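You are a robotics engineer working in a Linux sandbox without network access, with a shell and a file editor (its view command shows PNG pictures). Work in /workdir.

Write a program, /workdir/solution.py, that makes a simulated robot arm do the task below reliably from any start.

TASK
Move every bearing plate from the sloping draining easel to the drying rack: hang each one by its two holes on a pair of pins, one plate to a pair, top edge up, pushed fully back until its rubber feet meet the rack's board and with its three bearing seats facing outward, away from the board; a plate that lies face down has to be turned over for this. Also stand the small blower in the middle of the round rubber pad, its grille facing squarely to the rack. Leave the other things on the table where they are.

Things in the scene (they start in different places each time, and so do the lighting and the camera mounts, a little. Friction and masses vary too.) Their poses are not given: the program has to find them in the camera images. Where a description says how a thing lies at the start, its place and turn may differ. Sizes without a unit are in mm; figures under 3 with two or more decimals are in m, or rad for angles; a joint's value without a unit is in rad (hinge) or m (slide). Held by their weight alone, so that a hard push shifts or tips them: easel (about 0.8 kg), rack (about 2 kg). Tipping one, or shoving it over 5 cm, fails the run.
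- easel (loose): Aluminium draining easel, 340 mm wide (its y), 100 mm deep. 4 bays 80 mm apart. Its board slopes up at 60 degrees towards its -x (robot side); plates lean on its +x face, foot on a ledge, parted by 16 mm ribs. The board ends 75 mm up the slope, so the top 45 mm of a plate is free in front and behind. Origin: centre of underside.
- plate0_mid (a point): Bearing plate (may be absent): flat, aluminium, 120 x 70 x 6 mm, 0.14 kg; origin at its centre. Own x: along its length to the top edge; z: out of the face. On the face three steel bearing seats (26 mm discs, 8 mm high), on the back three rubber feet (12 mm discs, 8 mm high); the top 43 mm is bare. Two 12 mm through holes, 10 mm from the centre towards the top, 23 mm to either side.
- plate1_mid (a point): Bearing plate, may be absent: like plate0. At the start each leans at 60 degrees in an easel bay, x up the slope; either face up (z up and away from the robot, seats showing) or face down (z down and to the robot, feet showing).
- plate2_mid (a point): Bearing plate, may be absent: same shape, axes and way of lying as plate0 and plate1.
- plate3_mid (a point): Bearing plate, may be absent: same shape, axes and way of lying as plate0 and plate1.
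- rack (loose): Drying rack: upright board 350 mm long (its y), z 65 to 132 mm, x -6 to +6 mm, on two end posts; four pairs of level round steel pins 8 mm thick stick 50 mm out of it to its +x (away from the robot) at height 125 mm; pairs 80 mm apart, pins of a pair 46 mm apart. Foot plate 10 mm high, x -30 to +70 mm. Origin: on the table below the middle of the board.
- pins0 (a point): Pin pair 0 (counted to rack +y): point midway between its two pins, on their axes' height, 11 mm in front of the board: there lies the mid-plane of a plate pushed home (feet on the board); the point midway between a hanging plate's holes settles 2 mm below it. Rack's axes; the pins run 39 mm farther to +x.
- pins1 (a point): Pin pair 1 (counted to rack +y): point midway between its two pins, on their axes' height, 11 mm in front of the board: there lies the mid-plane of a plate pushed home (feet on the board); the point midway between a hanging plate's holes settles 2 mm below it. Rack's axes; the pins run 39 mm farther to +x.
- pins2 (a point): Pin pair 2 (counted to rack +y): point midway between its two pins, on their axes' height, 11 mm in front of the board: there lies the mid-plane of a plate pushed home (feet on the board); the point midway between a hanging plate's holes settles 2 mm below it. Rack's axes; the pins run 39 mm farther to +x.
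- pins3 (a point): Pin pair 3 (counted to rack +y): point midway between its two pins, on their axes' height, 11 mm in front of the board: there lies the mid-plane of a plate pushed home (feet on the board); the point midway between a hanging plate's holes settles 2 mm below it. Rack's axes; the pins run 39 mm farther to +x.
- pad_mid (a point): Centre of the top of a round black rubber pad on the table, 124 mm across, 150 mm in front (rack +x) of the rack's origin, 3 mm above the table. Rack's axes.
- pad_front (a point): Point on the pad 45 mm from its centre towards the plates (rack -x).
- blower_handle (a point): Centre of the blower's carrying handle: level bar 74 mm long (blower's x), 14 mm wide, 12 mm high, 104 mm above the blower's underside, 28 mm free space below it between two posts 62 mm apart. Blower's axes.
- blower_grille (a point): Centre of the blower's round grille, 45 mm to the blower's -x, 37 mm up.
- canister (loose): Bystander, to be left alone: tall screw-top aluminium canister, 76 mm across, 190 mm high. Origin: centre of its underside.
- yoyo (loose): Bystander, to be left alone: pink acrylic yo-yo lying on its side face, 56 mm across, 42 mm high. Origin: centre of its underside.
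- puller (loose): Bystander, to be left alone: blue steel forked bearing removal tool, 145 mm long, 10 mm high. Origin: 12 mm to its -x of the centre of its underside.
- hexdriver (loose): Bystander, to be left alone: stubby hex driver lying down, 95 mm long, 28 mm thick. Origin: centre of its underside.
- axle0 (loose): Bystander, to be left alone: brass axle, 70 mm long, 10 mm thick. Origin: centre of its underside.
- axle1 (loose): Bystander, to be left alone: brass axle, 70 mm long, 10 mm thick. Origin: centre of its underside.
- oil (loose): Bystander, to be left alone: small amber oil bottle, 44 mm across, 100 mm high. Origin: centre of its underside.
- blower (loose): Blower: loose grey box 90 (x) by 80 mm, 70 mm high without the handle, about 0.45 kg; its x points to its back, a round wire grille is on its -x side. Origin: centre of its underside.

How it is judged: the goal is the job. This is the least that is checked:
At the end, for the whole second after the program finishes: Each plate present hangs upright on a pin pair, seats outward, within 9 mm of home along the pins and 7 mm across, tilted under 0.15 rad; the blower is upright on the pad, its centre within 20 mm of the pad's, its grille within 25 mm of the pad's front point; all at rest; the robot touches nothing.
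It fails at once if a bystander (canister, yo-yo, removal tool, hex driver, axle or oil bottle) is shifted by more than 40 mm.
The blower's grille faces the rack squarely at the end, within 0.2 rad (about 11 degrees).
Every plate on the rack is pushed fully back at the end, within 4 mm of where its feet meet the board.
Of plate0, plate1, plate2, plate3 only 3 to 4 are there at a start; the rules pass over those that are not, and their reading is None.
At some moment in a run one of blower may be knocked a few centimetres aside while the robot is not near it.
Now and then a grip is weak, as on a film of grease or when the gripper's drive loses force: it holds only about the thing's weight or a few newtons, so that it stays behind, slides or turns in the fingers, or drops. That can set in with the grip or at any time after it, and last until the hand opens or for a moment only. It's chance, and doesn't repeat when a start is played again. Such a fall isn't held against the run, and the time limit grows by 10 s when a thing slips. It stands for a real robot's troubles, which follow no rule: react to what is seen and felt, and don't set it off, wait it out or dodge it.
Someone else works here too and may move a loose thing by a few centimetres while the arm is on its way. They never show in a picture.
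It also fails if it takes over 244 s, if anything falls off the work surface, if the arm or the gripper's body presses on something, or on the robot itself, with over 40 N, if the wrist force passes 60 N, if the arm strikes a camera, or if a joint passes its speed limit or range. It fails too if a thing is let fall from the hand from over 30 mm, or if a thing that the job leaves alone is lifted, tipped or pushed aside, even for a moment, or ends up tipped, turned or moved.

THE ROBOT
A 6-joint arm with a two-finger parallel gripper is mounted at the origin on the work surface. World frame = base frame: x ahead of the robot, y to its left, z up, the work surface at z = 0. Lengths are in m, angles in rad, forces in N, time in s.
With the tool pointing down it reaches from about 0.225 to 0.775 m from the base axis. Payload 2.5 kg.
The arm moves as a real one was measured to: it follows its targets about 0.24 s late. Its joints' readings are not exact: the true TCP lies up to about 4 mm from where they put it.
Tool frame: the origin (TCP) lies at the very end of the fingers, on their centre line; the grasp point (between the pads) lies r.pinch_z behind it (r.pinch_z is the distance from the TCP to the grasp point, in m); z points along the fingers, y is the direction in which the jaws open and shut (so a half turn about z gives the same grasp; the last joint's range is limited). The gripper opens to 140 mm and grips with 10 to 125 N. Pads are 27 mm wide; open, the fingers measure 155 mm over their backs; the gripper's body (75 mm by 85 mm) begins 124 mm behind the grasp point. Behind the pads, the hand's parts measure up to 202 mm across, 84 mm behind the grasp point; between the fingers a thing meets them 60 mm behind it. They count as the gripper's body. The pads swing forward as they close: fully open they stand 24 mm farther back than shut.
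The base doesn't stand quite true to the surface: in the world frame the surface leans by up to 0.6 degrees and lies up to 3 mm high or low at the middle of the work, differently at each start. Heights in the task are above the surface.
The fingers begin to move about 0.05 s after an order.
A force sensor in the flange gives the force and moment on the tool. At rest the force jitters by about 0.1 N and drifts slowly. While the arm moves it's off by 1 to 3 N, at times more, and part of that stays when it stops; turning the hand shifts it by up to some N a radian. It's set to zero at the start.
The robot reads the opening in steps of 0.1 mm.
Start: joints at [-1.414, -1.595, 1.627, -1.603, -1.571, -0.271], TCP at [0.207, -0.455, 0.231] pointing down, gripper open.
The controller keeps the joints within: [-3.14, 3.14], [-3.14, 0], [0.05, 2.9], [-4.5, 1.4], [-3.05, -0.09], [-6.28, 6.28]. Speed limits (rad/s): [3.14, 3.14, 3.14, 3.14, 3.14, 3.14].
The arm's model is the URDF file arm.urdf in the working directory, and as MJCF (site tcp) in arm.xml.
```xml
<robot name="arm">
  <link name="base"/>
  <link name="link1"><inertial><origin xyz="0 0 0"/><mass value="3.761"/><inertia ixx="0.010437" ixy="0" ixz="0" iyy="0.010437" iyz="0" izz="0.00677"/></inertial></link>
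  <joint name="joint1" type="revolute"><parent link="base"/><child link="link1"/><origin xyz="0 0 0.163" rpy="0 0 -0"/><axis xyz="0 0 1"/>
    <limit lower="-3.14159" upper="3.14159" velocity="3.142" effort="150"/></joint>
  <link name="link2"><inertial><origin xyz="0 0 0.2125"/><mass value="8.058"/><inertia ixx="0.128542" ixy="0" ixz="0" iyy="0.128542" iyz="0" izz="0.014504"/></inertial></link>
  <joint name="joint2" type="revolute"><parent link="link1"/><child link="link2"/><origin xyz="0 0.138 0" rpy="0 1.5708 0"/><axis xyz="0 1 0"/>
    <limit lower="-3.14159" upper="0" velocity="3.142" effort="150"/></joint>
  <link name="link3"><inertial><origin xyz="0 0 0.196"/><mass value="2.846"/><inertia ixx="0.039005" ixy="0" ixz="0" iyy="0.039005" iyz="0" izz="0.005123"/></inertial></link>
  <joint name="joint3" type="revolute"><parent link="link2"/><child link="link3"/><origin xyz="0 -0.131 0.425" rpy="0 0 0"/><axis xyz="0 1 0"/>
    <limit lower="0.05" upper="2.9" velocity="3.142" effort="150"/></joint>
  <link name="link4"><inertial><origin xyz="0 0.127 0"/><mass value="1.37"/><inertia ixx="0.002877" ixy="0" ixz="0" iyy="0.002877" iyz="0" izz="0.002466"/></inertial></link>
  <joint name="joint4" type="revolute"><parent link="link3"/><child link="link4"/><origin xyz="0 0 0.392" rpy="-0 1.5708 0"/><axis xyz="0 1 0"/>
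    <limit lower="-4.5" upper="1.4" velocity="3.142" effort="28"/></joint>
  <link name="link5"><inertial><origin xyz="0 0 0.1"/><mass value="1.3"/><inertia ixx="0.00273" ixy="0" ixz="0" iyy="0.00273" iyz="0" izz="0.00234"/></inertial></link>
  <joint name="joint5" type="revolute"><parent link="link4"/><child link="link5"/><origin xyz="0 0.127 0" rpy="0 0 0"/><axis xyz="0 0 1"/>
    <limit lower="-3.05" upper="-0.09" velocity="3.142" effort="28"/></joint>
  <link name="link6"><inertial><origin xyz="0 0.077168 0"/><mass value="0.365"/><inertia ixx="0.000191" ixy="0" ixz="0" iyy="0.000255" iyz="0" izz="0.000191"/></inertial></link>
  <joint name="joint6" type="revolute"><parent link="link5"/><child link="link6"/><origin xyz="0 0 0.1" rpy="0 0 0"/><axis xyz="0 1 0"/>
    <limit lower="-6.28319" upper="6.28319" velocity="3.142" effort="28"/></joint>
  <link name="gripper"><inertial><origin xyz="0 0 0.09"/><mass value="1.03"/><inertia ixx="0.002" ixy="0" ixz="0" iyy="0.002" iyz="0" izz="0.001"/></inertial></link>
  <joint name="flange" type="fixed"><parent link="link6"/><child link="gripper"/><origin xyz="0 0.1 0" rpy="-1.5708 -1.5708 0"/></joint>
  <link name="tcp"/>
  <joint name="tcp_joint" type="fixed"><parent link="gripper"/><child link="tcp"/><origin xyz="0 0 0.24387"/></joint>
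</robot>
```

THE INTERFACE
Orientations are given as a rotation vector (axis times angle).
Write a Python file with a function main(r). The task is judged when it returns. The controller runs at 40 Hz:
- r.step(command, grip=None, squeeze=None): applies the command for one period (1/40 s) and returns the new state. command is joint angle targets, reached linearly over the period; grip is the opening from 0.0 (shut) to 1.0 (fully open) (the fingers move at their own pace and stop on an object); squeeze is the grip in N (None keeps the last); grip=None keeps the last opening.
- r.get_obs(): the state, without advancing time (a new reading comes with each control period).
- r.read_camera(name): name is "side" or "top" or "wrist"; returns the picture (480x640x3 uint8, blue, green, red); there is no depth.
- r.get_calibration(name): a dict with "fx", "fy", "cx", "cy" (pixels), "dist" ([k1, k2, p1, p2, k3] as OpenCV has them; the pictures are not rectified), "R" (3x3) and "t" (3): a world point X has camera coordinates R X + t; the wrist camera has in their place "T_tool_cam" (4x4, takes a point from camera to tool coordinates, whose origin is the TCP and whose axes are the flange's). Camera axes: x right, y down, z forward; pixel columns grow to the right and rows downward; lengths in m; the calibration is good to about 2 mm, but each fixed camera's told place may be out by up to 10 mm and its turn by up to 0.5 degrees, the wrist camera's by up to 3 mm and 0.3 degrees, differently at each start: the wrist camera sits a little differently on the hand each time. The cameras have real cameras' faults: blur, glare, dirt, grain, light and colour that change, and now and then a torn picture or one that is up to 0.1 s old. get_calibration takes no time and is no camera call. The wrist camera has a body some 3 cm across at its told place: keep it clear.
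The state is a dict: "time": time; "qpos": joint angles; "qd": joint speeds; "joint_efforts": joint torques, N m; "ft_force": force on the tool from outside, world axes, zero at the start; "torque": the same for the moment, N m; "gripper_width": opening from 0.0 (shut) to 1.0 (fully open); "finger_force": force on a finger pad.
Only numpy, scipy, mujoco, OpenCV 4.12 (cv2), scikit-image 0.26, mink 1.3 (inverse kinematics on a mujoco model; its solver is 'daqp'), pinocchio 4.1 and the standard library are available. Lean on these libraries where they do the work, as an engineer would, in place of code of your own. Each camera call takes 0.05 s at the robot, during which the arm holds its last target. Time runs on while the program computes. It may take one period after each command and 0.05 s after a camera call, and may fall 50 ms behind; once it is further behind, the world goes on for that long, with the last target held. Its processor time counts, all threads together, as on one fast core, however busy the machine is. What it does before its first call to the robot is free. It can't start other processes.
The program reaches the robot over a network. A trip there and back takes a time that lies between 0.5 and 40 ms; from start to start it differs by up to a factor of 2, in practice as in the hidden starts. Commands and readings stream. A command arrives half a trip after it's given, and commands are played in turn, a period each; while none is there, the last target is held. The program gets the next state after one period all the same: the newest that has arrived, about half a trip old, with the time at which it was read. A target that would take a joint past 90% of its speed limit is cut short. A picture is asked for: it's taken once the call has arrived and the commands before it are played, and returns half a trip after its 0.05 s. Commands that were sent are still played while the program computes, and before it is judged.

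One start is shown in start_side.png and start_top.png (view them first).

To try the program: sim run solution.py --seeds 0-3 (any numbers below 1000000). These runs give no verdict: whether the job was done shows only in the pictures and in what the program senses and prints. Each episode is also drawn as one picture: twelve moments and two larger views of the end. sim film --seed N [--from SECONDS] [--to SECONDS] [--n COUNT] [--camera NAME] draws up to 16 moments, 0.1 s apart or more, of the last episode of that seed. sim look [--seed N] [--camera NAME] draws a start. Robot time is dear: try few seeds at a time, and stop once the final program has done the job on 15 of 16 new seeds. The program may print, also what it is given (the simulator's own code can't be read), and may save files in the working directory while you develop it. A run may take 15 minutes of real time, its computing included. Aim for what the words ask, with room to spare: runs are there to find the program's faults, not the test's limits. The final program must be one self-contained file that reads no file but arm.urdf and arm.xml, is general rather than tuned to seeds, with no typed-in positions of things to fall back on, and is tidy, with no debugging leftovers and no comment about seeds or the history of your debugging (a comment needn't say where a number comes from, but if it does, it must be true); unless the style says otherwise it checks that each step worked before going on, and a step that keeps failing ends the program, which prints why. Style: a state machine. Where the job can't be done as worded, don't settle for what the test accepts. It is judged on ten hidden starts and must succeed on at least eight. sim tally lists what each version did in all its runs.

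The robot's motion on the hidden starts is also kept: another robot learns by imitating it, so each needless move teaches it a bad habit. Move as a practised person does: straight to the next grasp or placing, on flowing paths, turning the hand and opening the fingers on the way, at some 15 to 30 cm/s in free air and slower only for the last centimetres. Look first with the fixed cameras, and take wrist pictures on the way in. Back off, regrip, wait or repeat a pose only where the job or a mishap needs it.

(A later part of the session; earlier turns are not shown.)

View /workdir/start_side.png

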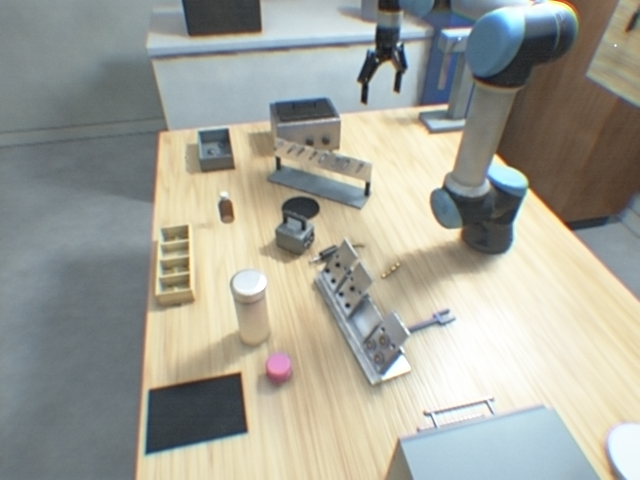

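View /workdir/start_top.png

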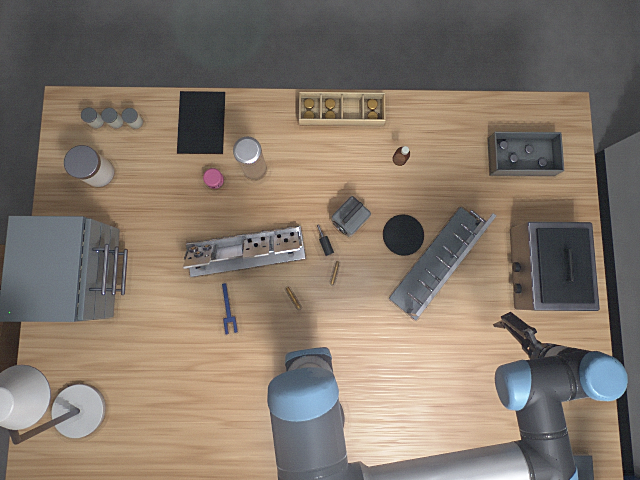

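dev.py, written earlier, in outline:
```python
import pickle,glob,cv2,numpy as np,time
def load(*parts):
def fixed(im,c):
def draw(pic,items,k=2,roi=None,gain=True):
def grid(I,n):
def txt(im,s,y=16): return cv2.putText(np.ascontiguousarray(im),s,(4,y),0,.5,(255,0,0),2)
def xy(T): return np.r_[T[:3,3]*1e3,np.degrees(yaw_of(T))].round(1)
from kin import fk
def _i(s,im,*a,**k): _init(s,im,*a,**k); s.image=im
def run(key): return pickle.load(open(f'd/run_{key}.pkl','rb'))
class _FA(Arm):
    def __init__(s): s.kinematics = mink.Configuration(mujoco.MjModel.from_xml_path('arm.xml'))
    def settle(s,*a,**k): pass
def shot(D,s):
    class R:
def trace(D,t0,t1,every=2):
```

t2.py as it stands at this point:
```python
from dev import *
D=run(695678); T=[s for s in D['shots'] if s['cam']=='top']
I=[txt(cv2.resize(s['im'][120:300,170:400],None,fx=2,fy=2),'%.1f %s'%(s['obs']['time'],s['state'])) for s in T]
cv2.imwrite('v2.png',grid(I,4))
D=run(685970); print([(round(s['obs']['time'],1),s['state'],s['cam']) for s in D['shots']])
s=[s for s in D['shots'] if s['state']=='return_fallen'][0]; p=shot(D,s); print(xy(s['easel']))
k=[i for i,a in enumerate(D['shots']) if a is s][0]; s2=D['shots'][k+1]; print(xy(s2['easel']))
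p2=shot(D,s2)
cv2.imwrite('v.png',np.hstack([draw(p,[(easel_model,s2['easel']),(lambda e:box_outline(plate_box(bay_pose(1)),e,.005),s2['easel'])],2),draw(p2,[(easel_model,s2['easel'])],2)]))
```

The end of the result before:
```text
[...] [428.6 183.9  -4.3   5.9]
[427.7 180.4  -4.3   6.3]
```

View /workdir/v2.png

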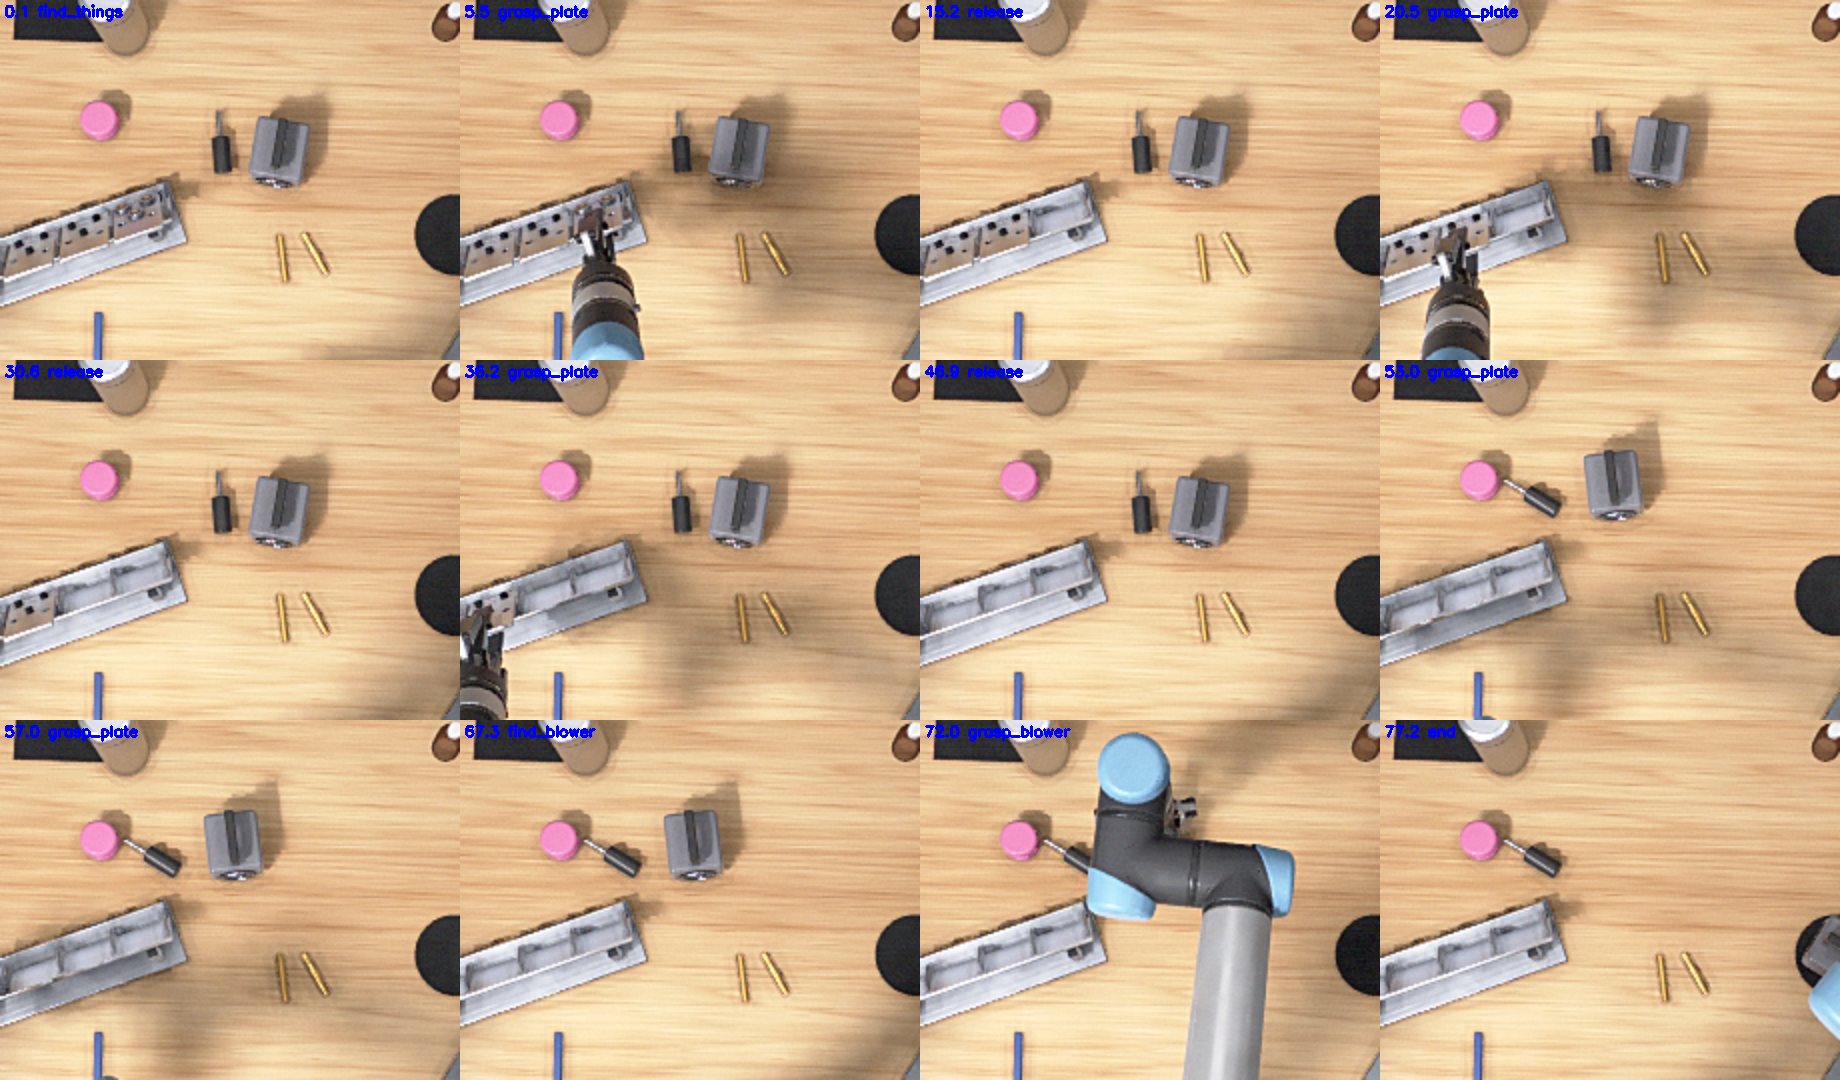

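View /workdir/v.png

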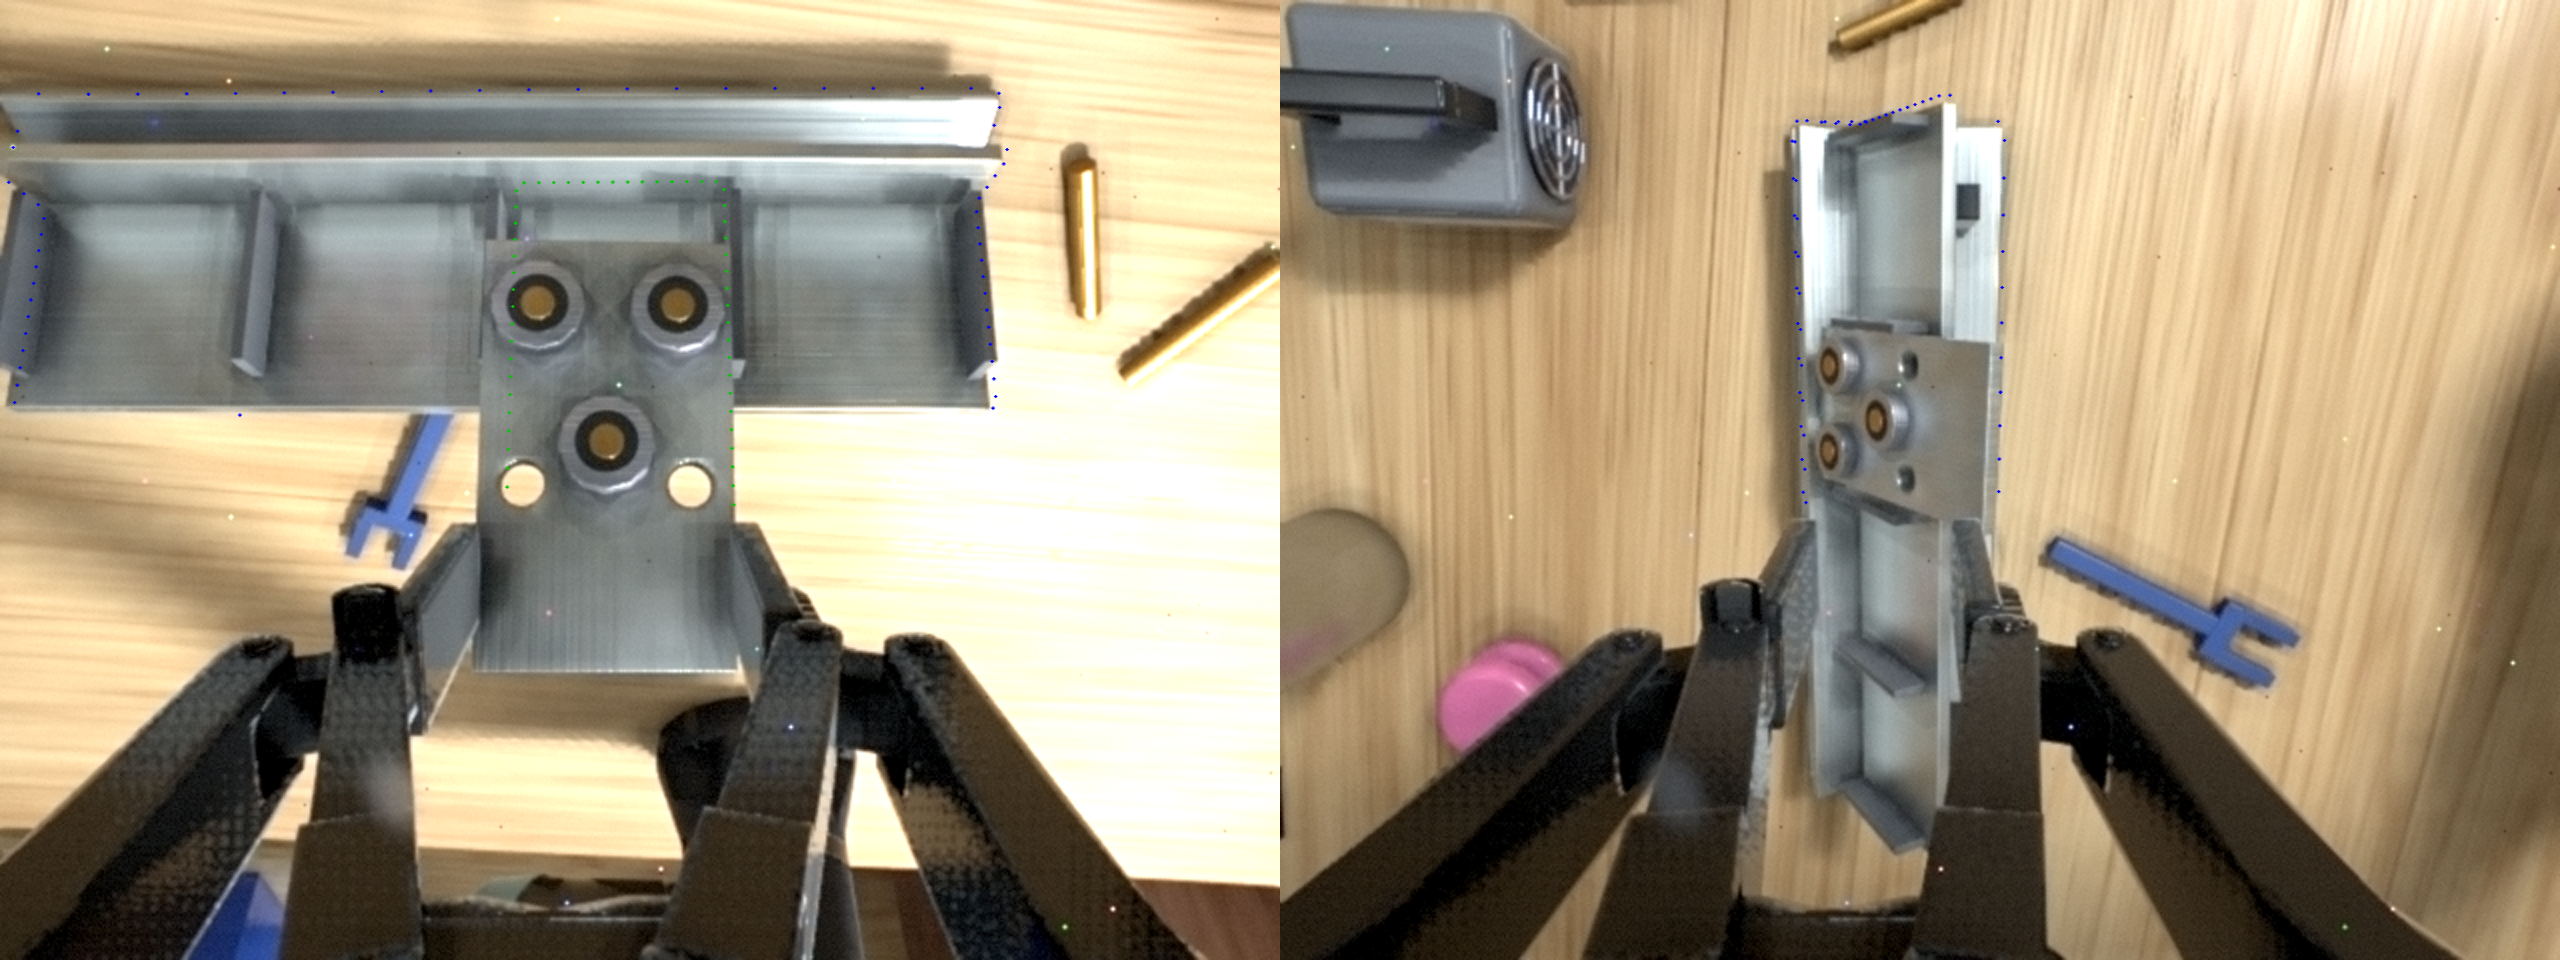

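```bash
cd /workdir; cat > t2.py <<'E'
from dev import *
D=run(685970)
s=[s for s in D['shots'] if s['state']=='return_fallen'][0]; p=shot(D,s)
tool=p.pose@inv(s['mount'])
for th,top,h in itertools.product((.0015,.002,.0025),(-.005,0,.005),(.005,)):
    RIBS=[box((-0.060,top),(y-th,y+th),(-0.011,h),LEAN) for y in span(.16,.08)]
    def m(eye):
        e=join(*(box_outline(b,eye,.004) for b in RIBS),easel_model(eye))
        return pick(e,~blocked([plate_box(inv(s['easel'])@tool@s['held'])],eye,e.point))
    r=p.search(m,turns(s['easel'],.04,.02),.012,.0015,1.2)
    f=p.refine(m,r.pose,(.005,.005,.003,0,0,.03)); print(th,top,round(f.score,3),xy(f.pose))
    if (th,top)==(.002,0): im=draw(p,[(m,f.pose)],3,(0,0,520,260))
cv2.imwrite('v.png',im)
v=fa.hand_view(p); fit,face=find_plate(v,[s['held']],.006,np.eye(4),(.005,.002,.005,.03,.05,.03)); print(fit.score,face,xy(inv(s['held'])@fit.pose),rotvec((inv(s['held'])@fit.pose)[:3,:3]))
E
python3 t2.py
```

View /workdir/v.png

```text
0.0015 -0.005 0.401 [427.4 180.6  -3.5   6.2]
0.0015 0 0.436 [426.8 180.5  -2.5   6.2]
0.0015 0.005 0.416 [427.4 180.7  -3.9   6.3]
0.002 -0.005 0.411 [427.  180.   -4.2   5.6]
0.002 0 0.415 [426.9 180.1  -4.4   5.6]
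0.002 0.005 0.417 [427.1 183.7  -5.7   5.7]
0.0025 -0.005 0.391 [427.2 179.3  -4.    5.6]
0.0025 0 0.398 [427.1 179.4  -4.2   5.6]
0.0025 0.005 0.434 [427.7 183.1  -4.2   5.4]
0.8445554971694946 1 [-2.9  0.6 -1.9 -0.1] [-0.0282  0.0171 -0.0015]
```

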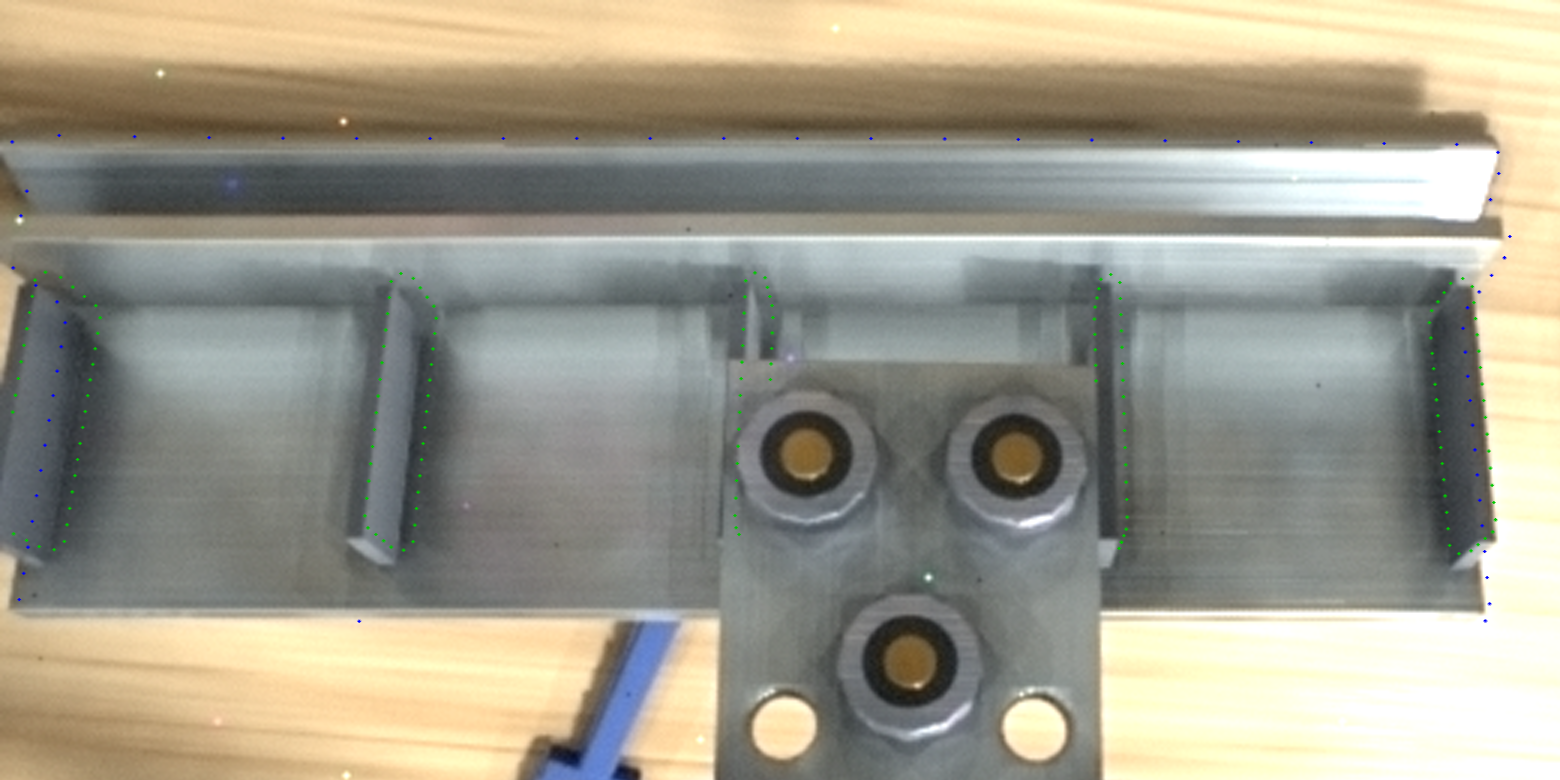

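```bash
cd /workdir; cat > t2.py <<'E'
from dev import *
from scipy.optimize import least_squares, minimize
D=run(685970)
s=[s for s in D['shots'] if s['state']=='return_fallen'][0]; p=shot(D,s)
tool=p.pose@inv(s['mount'])
def pts(v):
    th,top,h,bw,bt,lz,bz=v[6:]
    P=[((top,-(.08+th),h),(349,541)),((top,-(.08-th),h),(361,537)),((top,-(.08-th),bz),(392,563)),((-.06,-(.08+th),h),(380,285)),((-.06,-(.08-th),h),(392,286)),((-.06,-(.08-th),bz),(416,308)),
       ((top,.16+th,h),(1495,543)),((top,.16-th,h),(1484,541)),((top,.16-th,bz),(1453,565)),((-.06,.16-th,h),(1459,286)),((-.06,.16+th,h),(1472,287)),
       ((top,.08+th,h),(1117,540)),((top,.08+th,bz),(1115,566)),((-.06,.08-th,h),(1099,282)),((-.06,.08+th,h),(1111,282)),
       ((bt,-bw,bz),(10,609)),((bt,bw,bz),(1484,611)),((-.06,bw,lz),(1502,240)),((-.066,bw,lz),(1500,218))]
    sg=np.sign(LEAN[1,1])*-1
    return np.array([a for a,b in P])*[1,sg,1],(np.array([b for a,b in P])+.5)/3-.5
v0=np.r_[np.zeros(6),.002,0,.005,.166,.015,.017,-.011]
def res(v):
    P,px=pts(v); return np.r_[(p.project(apply(s['easel']@frame(*v[:6])@LEAN,P))-px).ravel(),v[:6]/[.005,.005,.005,.01,.01,.02],(v[-1]+.011)/.0002,(v[8]-.005)/.002]
o=least_squares(res,v0,diff_step=None,x_scale=.001,jac=lambda v:np.array([(res(v+1e-4*e)-res(v-1e-4*e))/2e-4 for e in np.eye(len(v))]).T); print(o.x*1e3,np.abs(o.fun).max(),o.fun.round(1))
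E
python3 t2.py
```

```text
[  0.544   -2.1686   6.2737  -4.1475   3.0343  -1.7089   1.4587   0.7086   2.7242 162.4015  11.6215  18.9679 -10.9715] 2.23642222086589 [ 0.1 -0.2  0.6  1.1 -0.6 -0.3 -0.2 -0.8  0.1 -1.1  0.5  2.2  0.3 -0.1 -0.6  0.6  1.7 -0.2 -0.6 -0.4 -0.6 -0.7  0.7  0.2 -1.1 -1.2 -0.2 -0.1  0.2 -0.1 -0.2 -0.1 -1.5
  0.2  0.7  1.   0.5 -0.1  0.1 -0.4  1.3 -0.4  0.3 -0.1  0.1 -1.1]
```

```bash
cd /workdir; cat > t2.py <<'E'
from dev import *
D=run(685970)
k=[i for i,a in enumerate(D['shots']) if a['state']=='return_fallen'][0]; s2=D['shots'][k+1]; p=shot(D,s2)
B=s2['easel']@bay_pose(1)
best=None
for rx,ry,rz,z in itertools.product((-.2,0,.2),(-.2,0,.2),(-.1,0,.1),(0,.01)):
    T=B@frame(z=z,rx=rx,ry=ry,rz=rz); r=p.search(plate_model(UP),[T],.015,.0016,1.2); f=p.refine(plate_model(UP),r.pose,(.01,.01,.01,.2,.2,.2),(4,3,2.5,1.5))
    if best is None or f.score>best.score: best=f
print(best.score,(inv(B)@best.pose)[:3,3]*1e3,np.degrees(rotvec((inv(B)@best.pose)[:3,:3])))
cv2.imwrite('v.png',draw(p,[(plate_model(UP),best.pose)],5,(220,130,400,290)))
for q,kk,o,st in [l for l in D['log'] if 53.2<l[2]['time']<56][::3]:
    print('%.2f'%o['time'],((inv(B)@fk(o['qpos'])@s2['held'])[:3,3]*1e3).round(1),o['ft_force'].round(1),round(o['gripper_width']*140,1))
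E
python3 t2.py
```

View /workdir/v.png

```text
0.7404709458351135 [2.7737 0.5888 2.0589] [-1.6279  6.5576 -0.9271]
53.22 [44.3 -3.4 35.8] [-1.7 -4.2  1. ] 66.2
53.29 [44.3 -3.4 35.8] [-1.5 -4.3  1.2] 66.2
53.37 [44.  -3.3 35.5] [-1.5 -4.   1.6] 66.2
53.44 [42.7 -3.1 33.8] [-1.5 -4.4  1.7] 66.2
53.52 [40.1 -2.7 30.3] [-1.7 -4.2  0.5] 66.2
53.59 [36.8 -2.3 25.9] [-1.9 -4.3  1.1] 66.2
53.67 [33.3 -1.8 21.2] [-1.7 -3.6  1.2] 66.2
53.74 [29.8 -1.4 16.5] [-1.7 -4.1  1.5] 66.2
53.82 [26.3 -0.9 11.8] [-1.3 -3.9  0.8] 66.2
53.89 [22.8 -0.4  7.4] [-1.4 -4.5  1.5] 66.2
53.97 [19.3 -0.2  4.4] [-1.5 -4.9  0.9] 66.2
54.04 [15.7 -0.1  3.2] [ 0.2 -3.8  3. ] 66.2
54.12 [12.2 -0.   2.6] [-0.4 -4.6  2.6] 66.2
54.19 [ 9.2 -0.   2.2] [-0.3 -4.2  2.3] 66.2
54.27 [ 7.  -0.   2.1] [-0.1 -3.9  2.6] 66.2
54.34 [ 5.5 -0.1  2.1] [-2.1 -3.1  7.1] 66.2
54.42 [ 4.9 -0.1  1.7] [-7.2 -3.4 18.5] 66.2
54.49 [ 4.2 -0.   2. ] [-1.3 -4.2  2.8] 78.3
54.57 [ 4.5 -0.   2. ] [-1.8 -4.4  2.7] 87.9
54.64 [ 4.9 -0.   2.1] [-2.1 -4.3  2.6] 88.0
54.72 [ 5.2 -0.   2.3] [-2.1 -4.4  2.7] 88.0
54.79 [ 5.9 -0.1  3.4] [-2.3 -4.2  2.2] 88.0
54.87 [ 7.4 -0.1  6.4] [-2.5 -4.2  1.6] 88.0
54.94 [ 9.8 -0.1 11.9] [-2.  -4.6  1.9] 88.0
55.02 [13.  -0.1 19.3] [-1.4 -4.9  2.6] 88.0
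55.09 [16.7 -0.  27.5] [-1.3 -3.8  2.6] 88.0
55.17 [21.4 -0.  35.4] [-1.3 -3.8  2.9] 88.0
55.24 [28.2 -0.  42.1] [-1.3 -5.2  2.4] 88.0
55.32 [38.1  0.  47.1] [-1.4 -5.8  2.5] 88.0
55.39 [50.8  0.  50.6] [-1.2 -4.9  0.6] 88.0
55.47 [65.1  0.  53.2] [-2.5 -4.7  2.7] 88.0
55.54 [78.9  0.  55.4] [-1.2 -4.   3.6] 88.0
55.62 [89.9  0.  56.9] [-1.6 -4.3  3.3] 88.0
55.69 [96.8 -0.  57.8] [-2.6 -4.4  3.6] 88.0
55.77 [100.  -0.  58.] [-2.  -4.5  2.5] 88.0
55.84 [100.9  -0.   58. ] [-1.5 -4.3  2.1] 87.1
55.92 [101.   -0.   57.9] [-1.6 -4.4  2. ] 69.8
55.99 [100.9   0.   58. ] [-1.3 -4.2  1.3] 51.1
```

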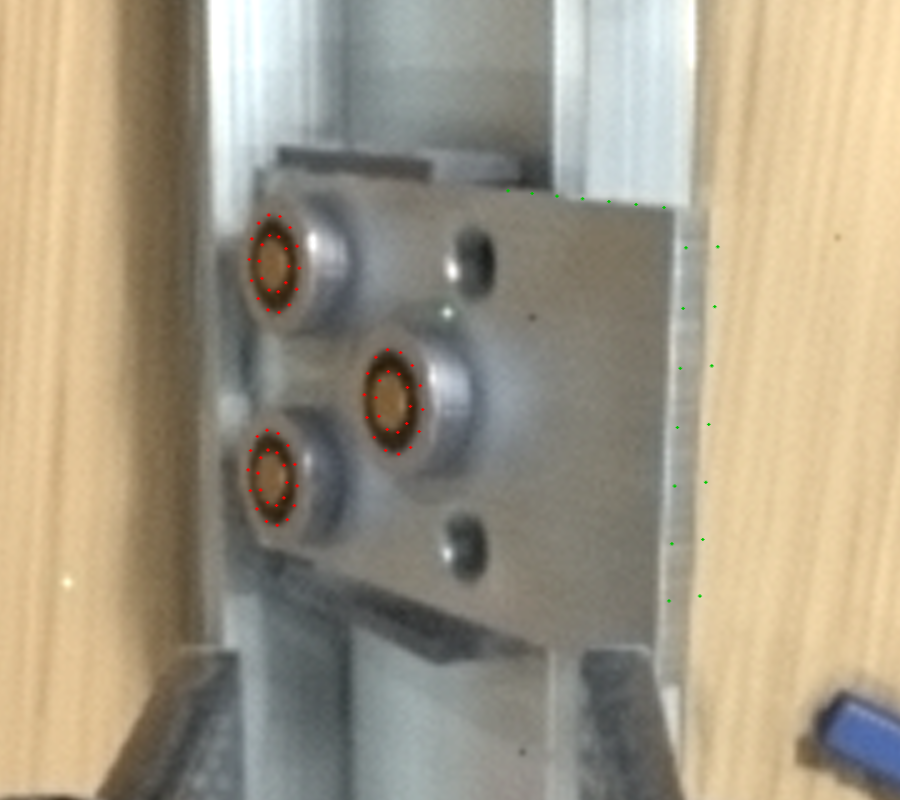

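```bash
cd /workdir; cat > lp.py <<'E'
from dev import *
from skimage.feature import peak_local_max
def whole_plate_model(face):
    def model(eye):
        holes = [circle((HOLES, y, 0.003), 0.006, ANY, 8) for y in (0.023, -0.023)]
        return join(stud_edges(face, eye), box_outline(plate_box(), eye, 0.007), *holes)
    return model

def stud_poses(picture, face):
    """Poses that put a plate's studs on three spots of the picture: yellow bearings or black feet."""
    plane, size, height = (picture.grey, 2.5, 0.0115) if face == UP else (cv2.log(picture.light), 4, 0.008)
    spotty = cv2.GaussianBlur(plane, (0, 0), 2 * size) - cv2.GaussianBlur(plane, (0, 0), size)
    uu, uv, vv = (cv2.Sobel(cv2.GaussianBlur(plane,(0,0),size), cv2.CV_32F, *d) for d in ((2, 0), (1, 1), (0, 2)))
    roundness = uu + vv - np.hypot(uu - vv, 2 * uv)
    spots = peak_local_max(roundness * picture.free, min_distance=6, num_peaks=24)[:, ::-1].astype(float)
    picture.spots=spots
    c = picture.calibration
    K = np.array([[c['fx'], 0, c['cx']], [0, c['fy'], c['cy']], [0, 0, 1]])
    studs = np.c_[STUDS, np.full(3, height)]
    near = np.linalg.norm(spots[:, None] - spots, axis=2) < 0.043 * c['fx'] / (picture.pose[2, 3] - 0.13)
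    for i, j, k in itertools.permutations(range(len(spots)), 3):
        if near[i, j] and near[j, k] and near[i, k]:
            _, turns_, places = cv2.solveP3P(studs, spots[[i, j, k]], K, np.array(c['dist']), cv2.SOLVEPNP_AP3P)
            for turn, place in zip(turns_, places):
                pose = picture.pose @ frame(*place.ravel(), *turn.ravel())
                if -0.03 < pose[2, 3] < 0.13 and pose[:3,2] @ unit((picture.pose - pose)[:3,3]) > 0.25:
                    yield pose

def find_loose(picture):
    fits=[]
    for face in (UP,DOWN):
        model=whole_plate_model(face)
        poses=sorted(stud_poses(picture,face),key=lambda p:-picture.score(model,p,2.0))
        for pose in poses[:8]:
            for _ in range(2):
                fit=picture.refine(model,pose,(.01,.01,.01,.15,.15,.1),(6,4,2.5,1.5)); pose=fit.pose
            fits.append((fit,face))
    return sorted(fits,key=lambda f:-f[0].score)
if __name__=='__main__':
    import os
    I=[]
    for f in sorted(glob.glob('d/run_*.pkl'),key=os.path.getmtime)[::-1][:10]:
        D=pickle.load(open(f,'rb')); S=D['shots']
        for k,s in enumerate(S):
            if s['state'] in('look_at_plate','look_at_fallen') :
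                p=shot(D,s); t=time.time(); F=find_loose(p); t=time.time()-t
                tgt=S[k+1]['easel']@bay_pose(s['bay']) if s['state']=='look_at_plate' else S[k+1]['fallen']
                G=[(a,b) for a,b in F if np.linalg.norm((a.pose-tgt)[:3,3])<.035]
                nom=find_plate(p,[s['easel']@frame(y=BAYS[s['bay']])],.022,LEAN,(.01,.01,0,0,0,.03))[0].score
                if not G: print(f,k,'none',nom); continue
                a,b=G[0]; e=inv(tgt)@a.pose
                print(f[6:12],k,'nom %.2f  %.2f'%(nom,a.score),b,s['faces'].get(s['bay']),(e[:3,3]*1e3).round(1),np.degrees(rotvec(e[:3,:3])).round(1),'%.2fs'%t, [round(x.score,2) for x,_ in F if abs((inv(S[k+1]['easel'])@x.pose)[2,3]-.079)>.015][:2])
E
python3 lp.py
```

```text
685970 2 nom 0.74  0.59 -1 -1 [-6.4  0.8 -1.8] [ 0.6 -3.1 -0.6] 0.72s [0.53, 0.49]
685970 8 nom 0.73  0.44 1 1 [-2.7 -0.7 -0.8] [-3.  -2.6 -0. ] 0.68s [0.33, 0.32]
685970 14 nom 0.82  0.79 -1 -1 [-2.9  1.1 -1.8] [ 0.8  0.2 -0.5] 0.98s [0.59, 0.59]
d/run_685970.pkl 18 none 0.7095509171485901
685970 25 nom 0.00  0.93 1 None [-0.8 -0.2  2.5] [-1.7  4.2  0.1] 1.38s [0.93, 0.93]
685970 27 nom 0.34  0.75 1 1 [ 14.4  13.9 -21.5] [-0.8  5.8  0.2] 0.80s [0.52, 0.38]
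685970 28 nom 0.40  0.77 1 -1 [ 12.   14.1 -22.8] [-0.7  6.4  0.5] 0.79s [0.52, 0.46]
685970 30 nom 0.39  0.56 1 1 [  9.8  13.3 -22.2] [-1.1  2.6  0.9] 0.72s [0.4, 0.33]
685970 32 nom 0.40  0.78 1 1 [ 14.7  14.1 -21.5] [-0.5  5.8  0.2] 0.61s [0.39, 0.35]
685970 34 nom 0.39  0.61 1 1 [ 11.3  13.8 -22.3] [-0.8  3.9  0.6] 0.55s [0.39, 0.37]
685970 36 nom 0.39  0.78 1 1 [ 14.7  14.1 -21.5] [-0.6  5.8  0.2] 0.45s [0.37, 0.36]
372404 2 nom 0.75  0.67 1 1 [-0.5 -0.2 -0.1] [-0.   1.3 -0.4] 1.58s [0.46, 0.43]
372404 9 nom 0.75  0.71 -1 -1 [-4.7  1.3 -3. ] [-0.1  0.6  0.1] 0.58s [0.52, 0.49]
372404 13 nom 0.84  0.82 -1 -1 [-7.2  1.6 -4.4] [ 0.3  1.2 -0.2] 0.76s [0.54, 0.53]
372404 19 nom 0.72  0.63 1 1 [-4.1 -0.9 -2.2] [-0.1  0.8 -0.4] 1.21s [0.48, 0.46]
d/run_372404.pkl 26 none 0.0
d/run_372404.pkl 29 none 0.0
d/run_372404.pkl 32 none 0.0
519093 2 nom 0.68  0.54 1 1 [-5.4 -0.6 -1.3] [ 0.1 -1.8  0.5] 0.70s [0.42, 0.4]
519093 8 nom 0.74  0.67 1 1 [-0.2 -0.6 -1. ] [ 0.   1.7 -0.4] 0.64s [0.35, 0.34]
519093 12 nom 0.77  0.71 -1 -1 [-2.1  1.  -1.5] [ 0.1 -0.1 -0.4] 0.60s [0.55, 0.54]
519093 19 nom 0.00  0.38 -1 None [ 3.4 14.7  4.7] [-80.    1.2  47.7] 0.65s [0.42, 0.41]
519093 22 nom 0.00  0.40 -1 None [ 4.3 14.8  3.5] [-80.5  -0.   47.3] 0.75s [0.42, 0.41]
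519093 25 nom 0.00  0.40 -1 None [-0.8 27.1 -6.2] [71.  -9.3 52.6] 0.72s [0.4, 0.4]
439107 2 nom 0.80  0.77 -1 -1 [-7.8  2.2 -4.8] [-0.2  1.6  0.4] 0.93s [0.56, 0.54]
712452 2 nom 0.74  0.60 -1 -1 [-5.3  0.6 -0.5] [ 1.3 -3.1 -1.1] 0.53s [0.49, 0.48]
712452 8 nom 0.72  0.45 1 1 [-6.2 -0.8 -1. ] [-0.6 -3.7  1. ] 0.84s [0.36, 0.29]
712452 14 nom 0.74  0.57 -1 -1 [-6.4  1.3 -1.4] [ 1.2 -2.9 -0.8] 0.73s [0.51, 0.49]
712452 20 nom 0.72  0.19 1 1 [13.5 -4.3 26.3] [  13.2    9.7 -158. ] 0.73s [0.42, 0.41]
495336 2 nom 0.65  0.57 1 1 [ 4.2 -0.3  1.7] [-0.8  1.2 -0.2] 0.72s [0.34, 0.3]
495336 8 nom 0.78  0.66 -1 -1 [-5.1  1.4 -2.5] [ 0.4 -0.1 -0.7] 0.59s [0.52, 0.52]
d/run_495336.pkl 14 none 0.6559191346168518
495336 20 nom 0.68  0.64 -1 -1 [ 0.   0.8 -0.9] [0.  2.  0.7] 0.57s [0.5, 0.48]
403216 2 nom 0.72  0.64 1 1 [-0.7 -0.6 -0.6] [ 1.   1.  -0.4] 0.56s [0.48, 0.37]
403216 10 nom 0.66  0.48 1 1 [21.7  1.9 11.2] [ 1.  -1.1 -1.7] 0.94s [0.49, 0.48]
403216 18 nom 0.72  0.69 -1 -1 [-2.3  1.  -1.6] [ 0.7  0.3 -0.1] 0.69s [0.49, 0.46]
403216 24 nom 0.72  0.67 -1 -1 [-3.4  1.2 -2.1] [ 1.1  0.4 -0.1] 0.80s [0.59, 0.53]
771863 2 nom 0.75  0.75 -1 -1 [-3.4  1.6 -2.1] [ 0.3  0.  -0.3] 0.89s [0.53, 0.53]
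771863 8 nom 0.75  0.69 1 1 [ 0.1 -0.3  0.5] [-0.1 -0.9  0.3] 0.55s [0.4, 0.32]
771863 14 nom 0.76  0.72 -1 -1 [-2.1  1.3 -1.6] [0.1 0.2 0.4] 0.81s [0.53, 0.5]
771863 20 nom 0.73  0.71 1 1 [ 0.1 -0.8  0.4] [-0.8 -0.8  0.3] 0.86s [0.33, 0.28]
749199 2 nom 0.77  0.74 -1 -1 [-2.2  0.6 -2. ] [0.7 0.  0.4] 0.55s [0.54, 0.53]
749199 9 nom 0.65  0.70 1 1 [-1.7 -0.8 -0.7] [ 0.1 -0.3 -0. ] 0.74s [0.44, 0.43]
749199 17 nom 0.74  0.77 -1 -1 [-2.2  1.  -2. ] [ 0.5  0.  -0.2] 0.78s [0.55, 0.53]
749199 25 nom 0.62  0.67 1 1 [-3.3 -1.3 -1.5] [-0.3 -0.1 -0.4] 0.58s [0.36, 0.36]
749199 28 nom 0.63  0.22 1 1 [ 3.4  0.7 22.9] [ 30.6 117.5  78.2] 0.79s [0.37, 0.33]
695678 2 nom 0.74  0.35 -1 1 [ 7.1  2.7 -0.1] [-45.9  -1.6 -51.7] 1.08s [0.4, 0.39]
695678 8 nom 0.75  0.79 -1 -1 [-1.4  1.  -1.2] [ 0.5 -0.3  0.2] 0.86s [0.5, 0.47]
695678 14 nom 0.77  0.80 -1 -1 [-1.   1.1 -1.1] [ 0.1 -0.1  0.1] 0.92s [0.52, 0.51]
695678 20 nom 0.73  0.72 1 1 [ 0.9 -0.6  0.5] [-0.6  0.1  0.2] 1.30s [0.47, 0.44]
695678 23 nom 0.56  0.25 1 1 [ -0.7 -27.1   1.6] [  11.9   60.6 -120.3] 1.59s [0.38, 0.38]
```

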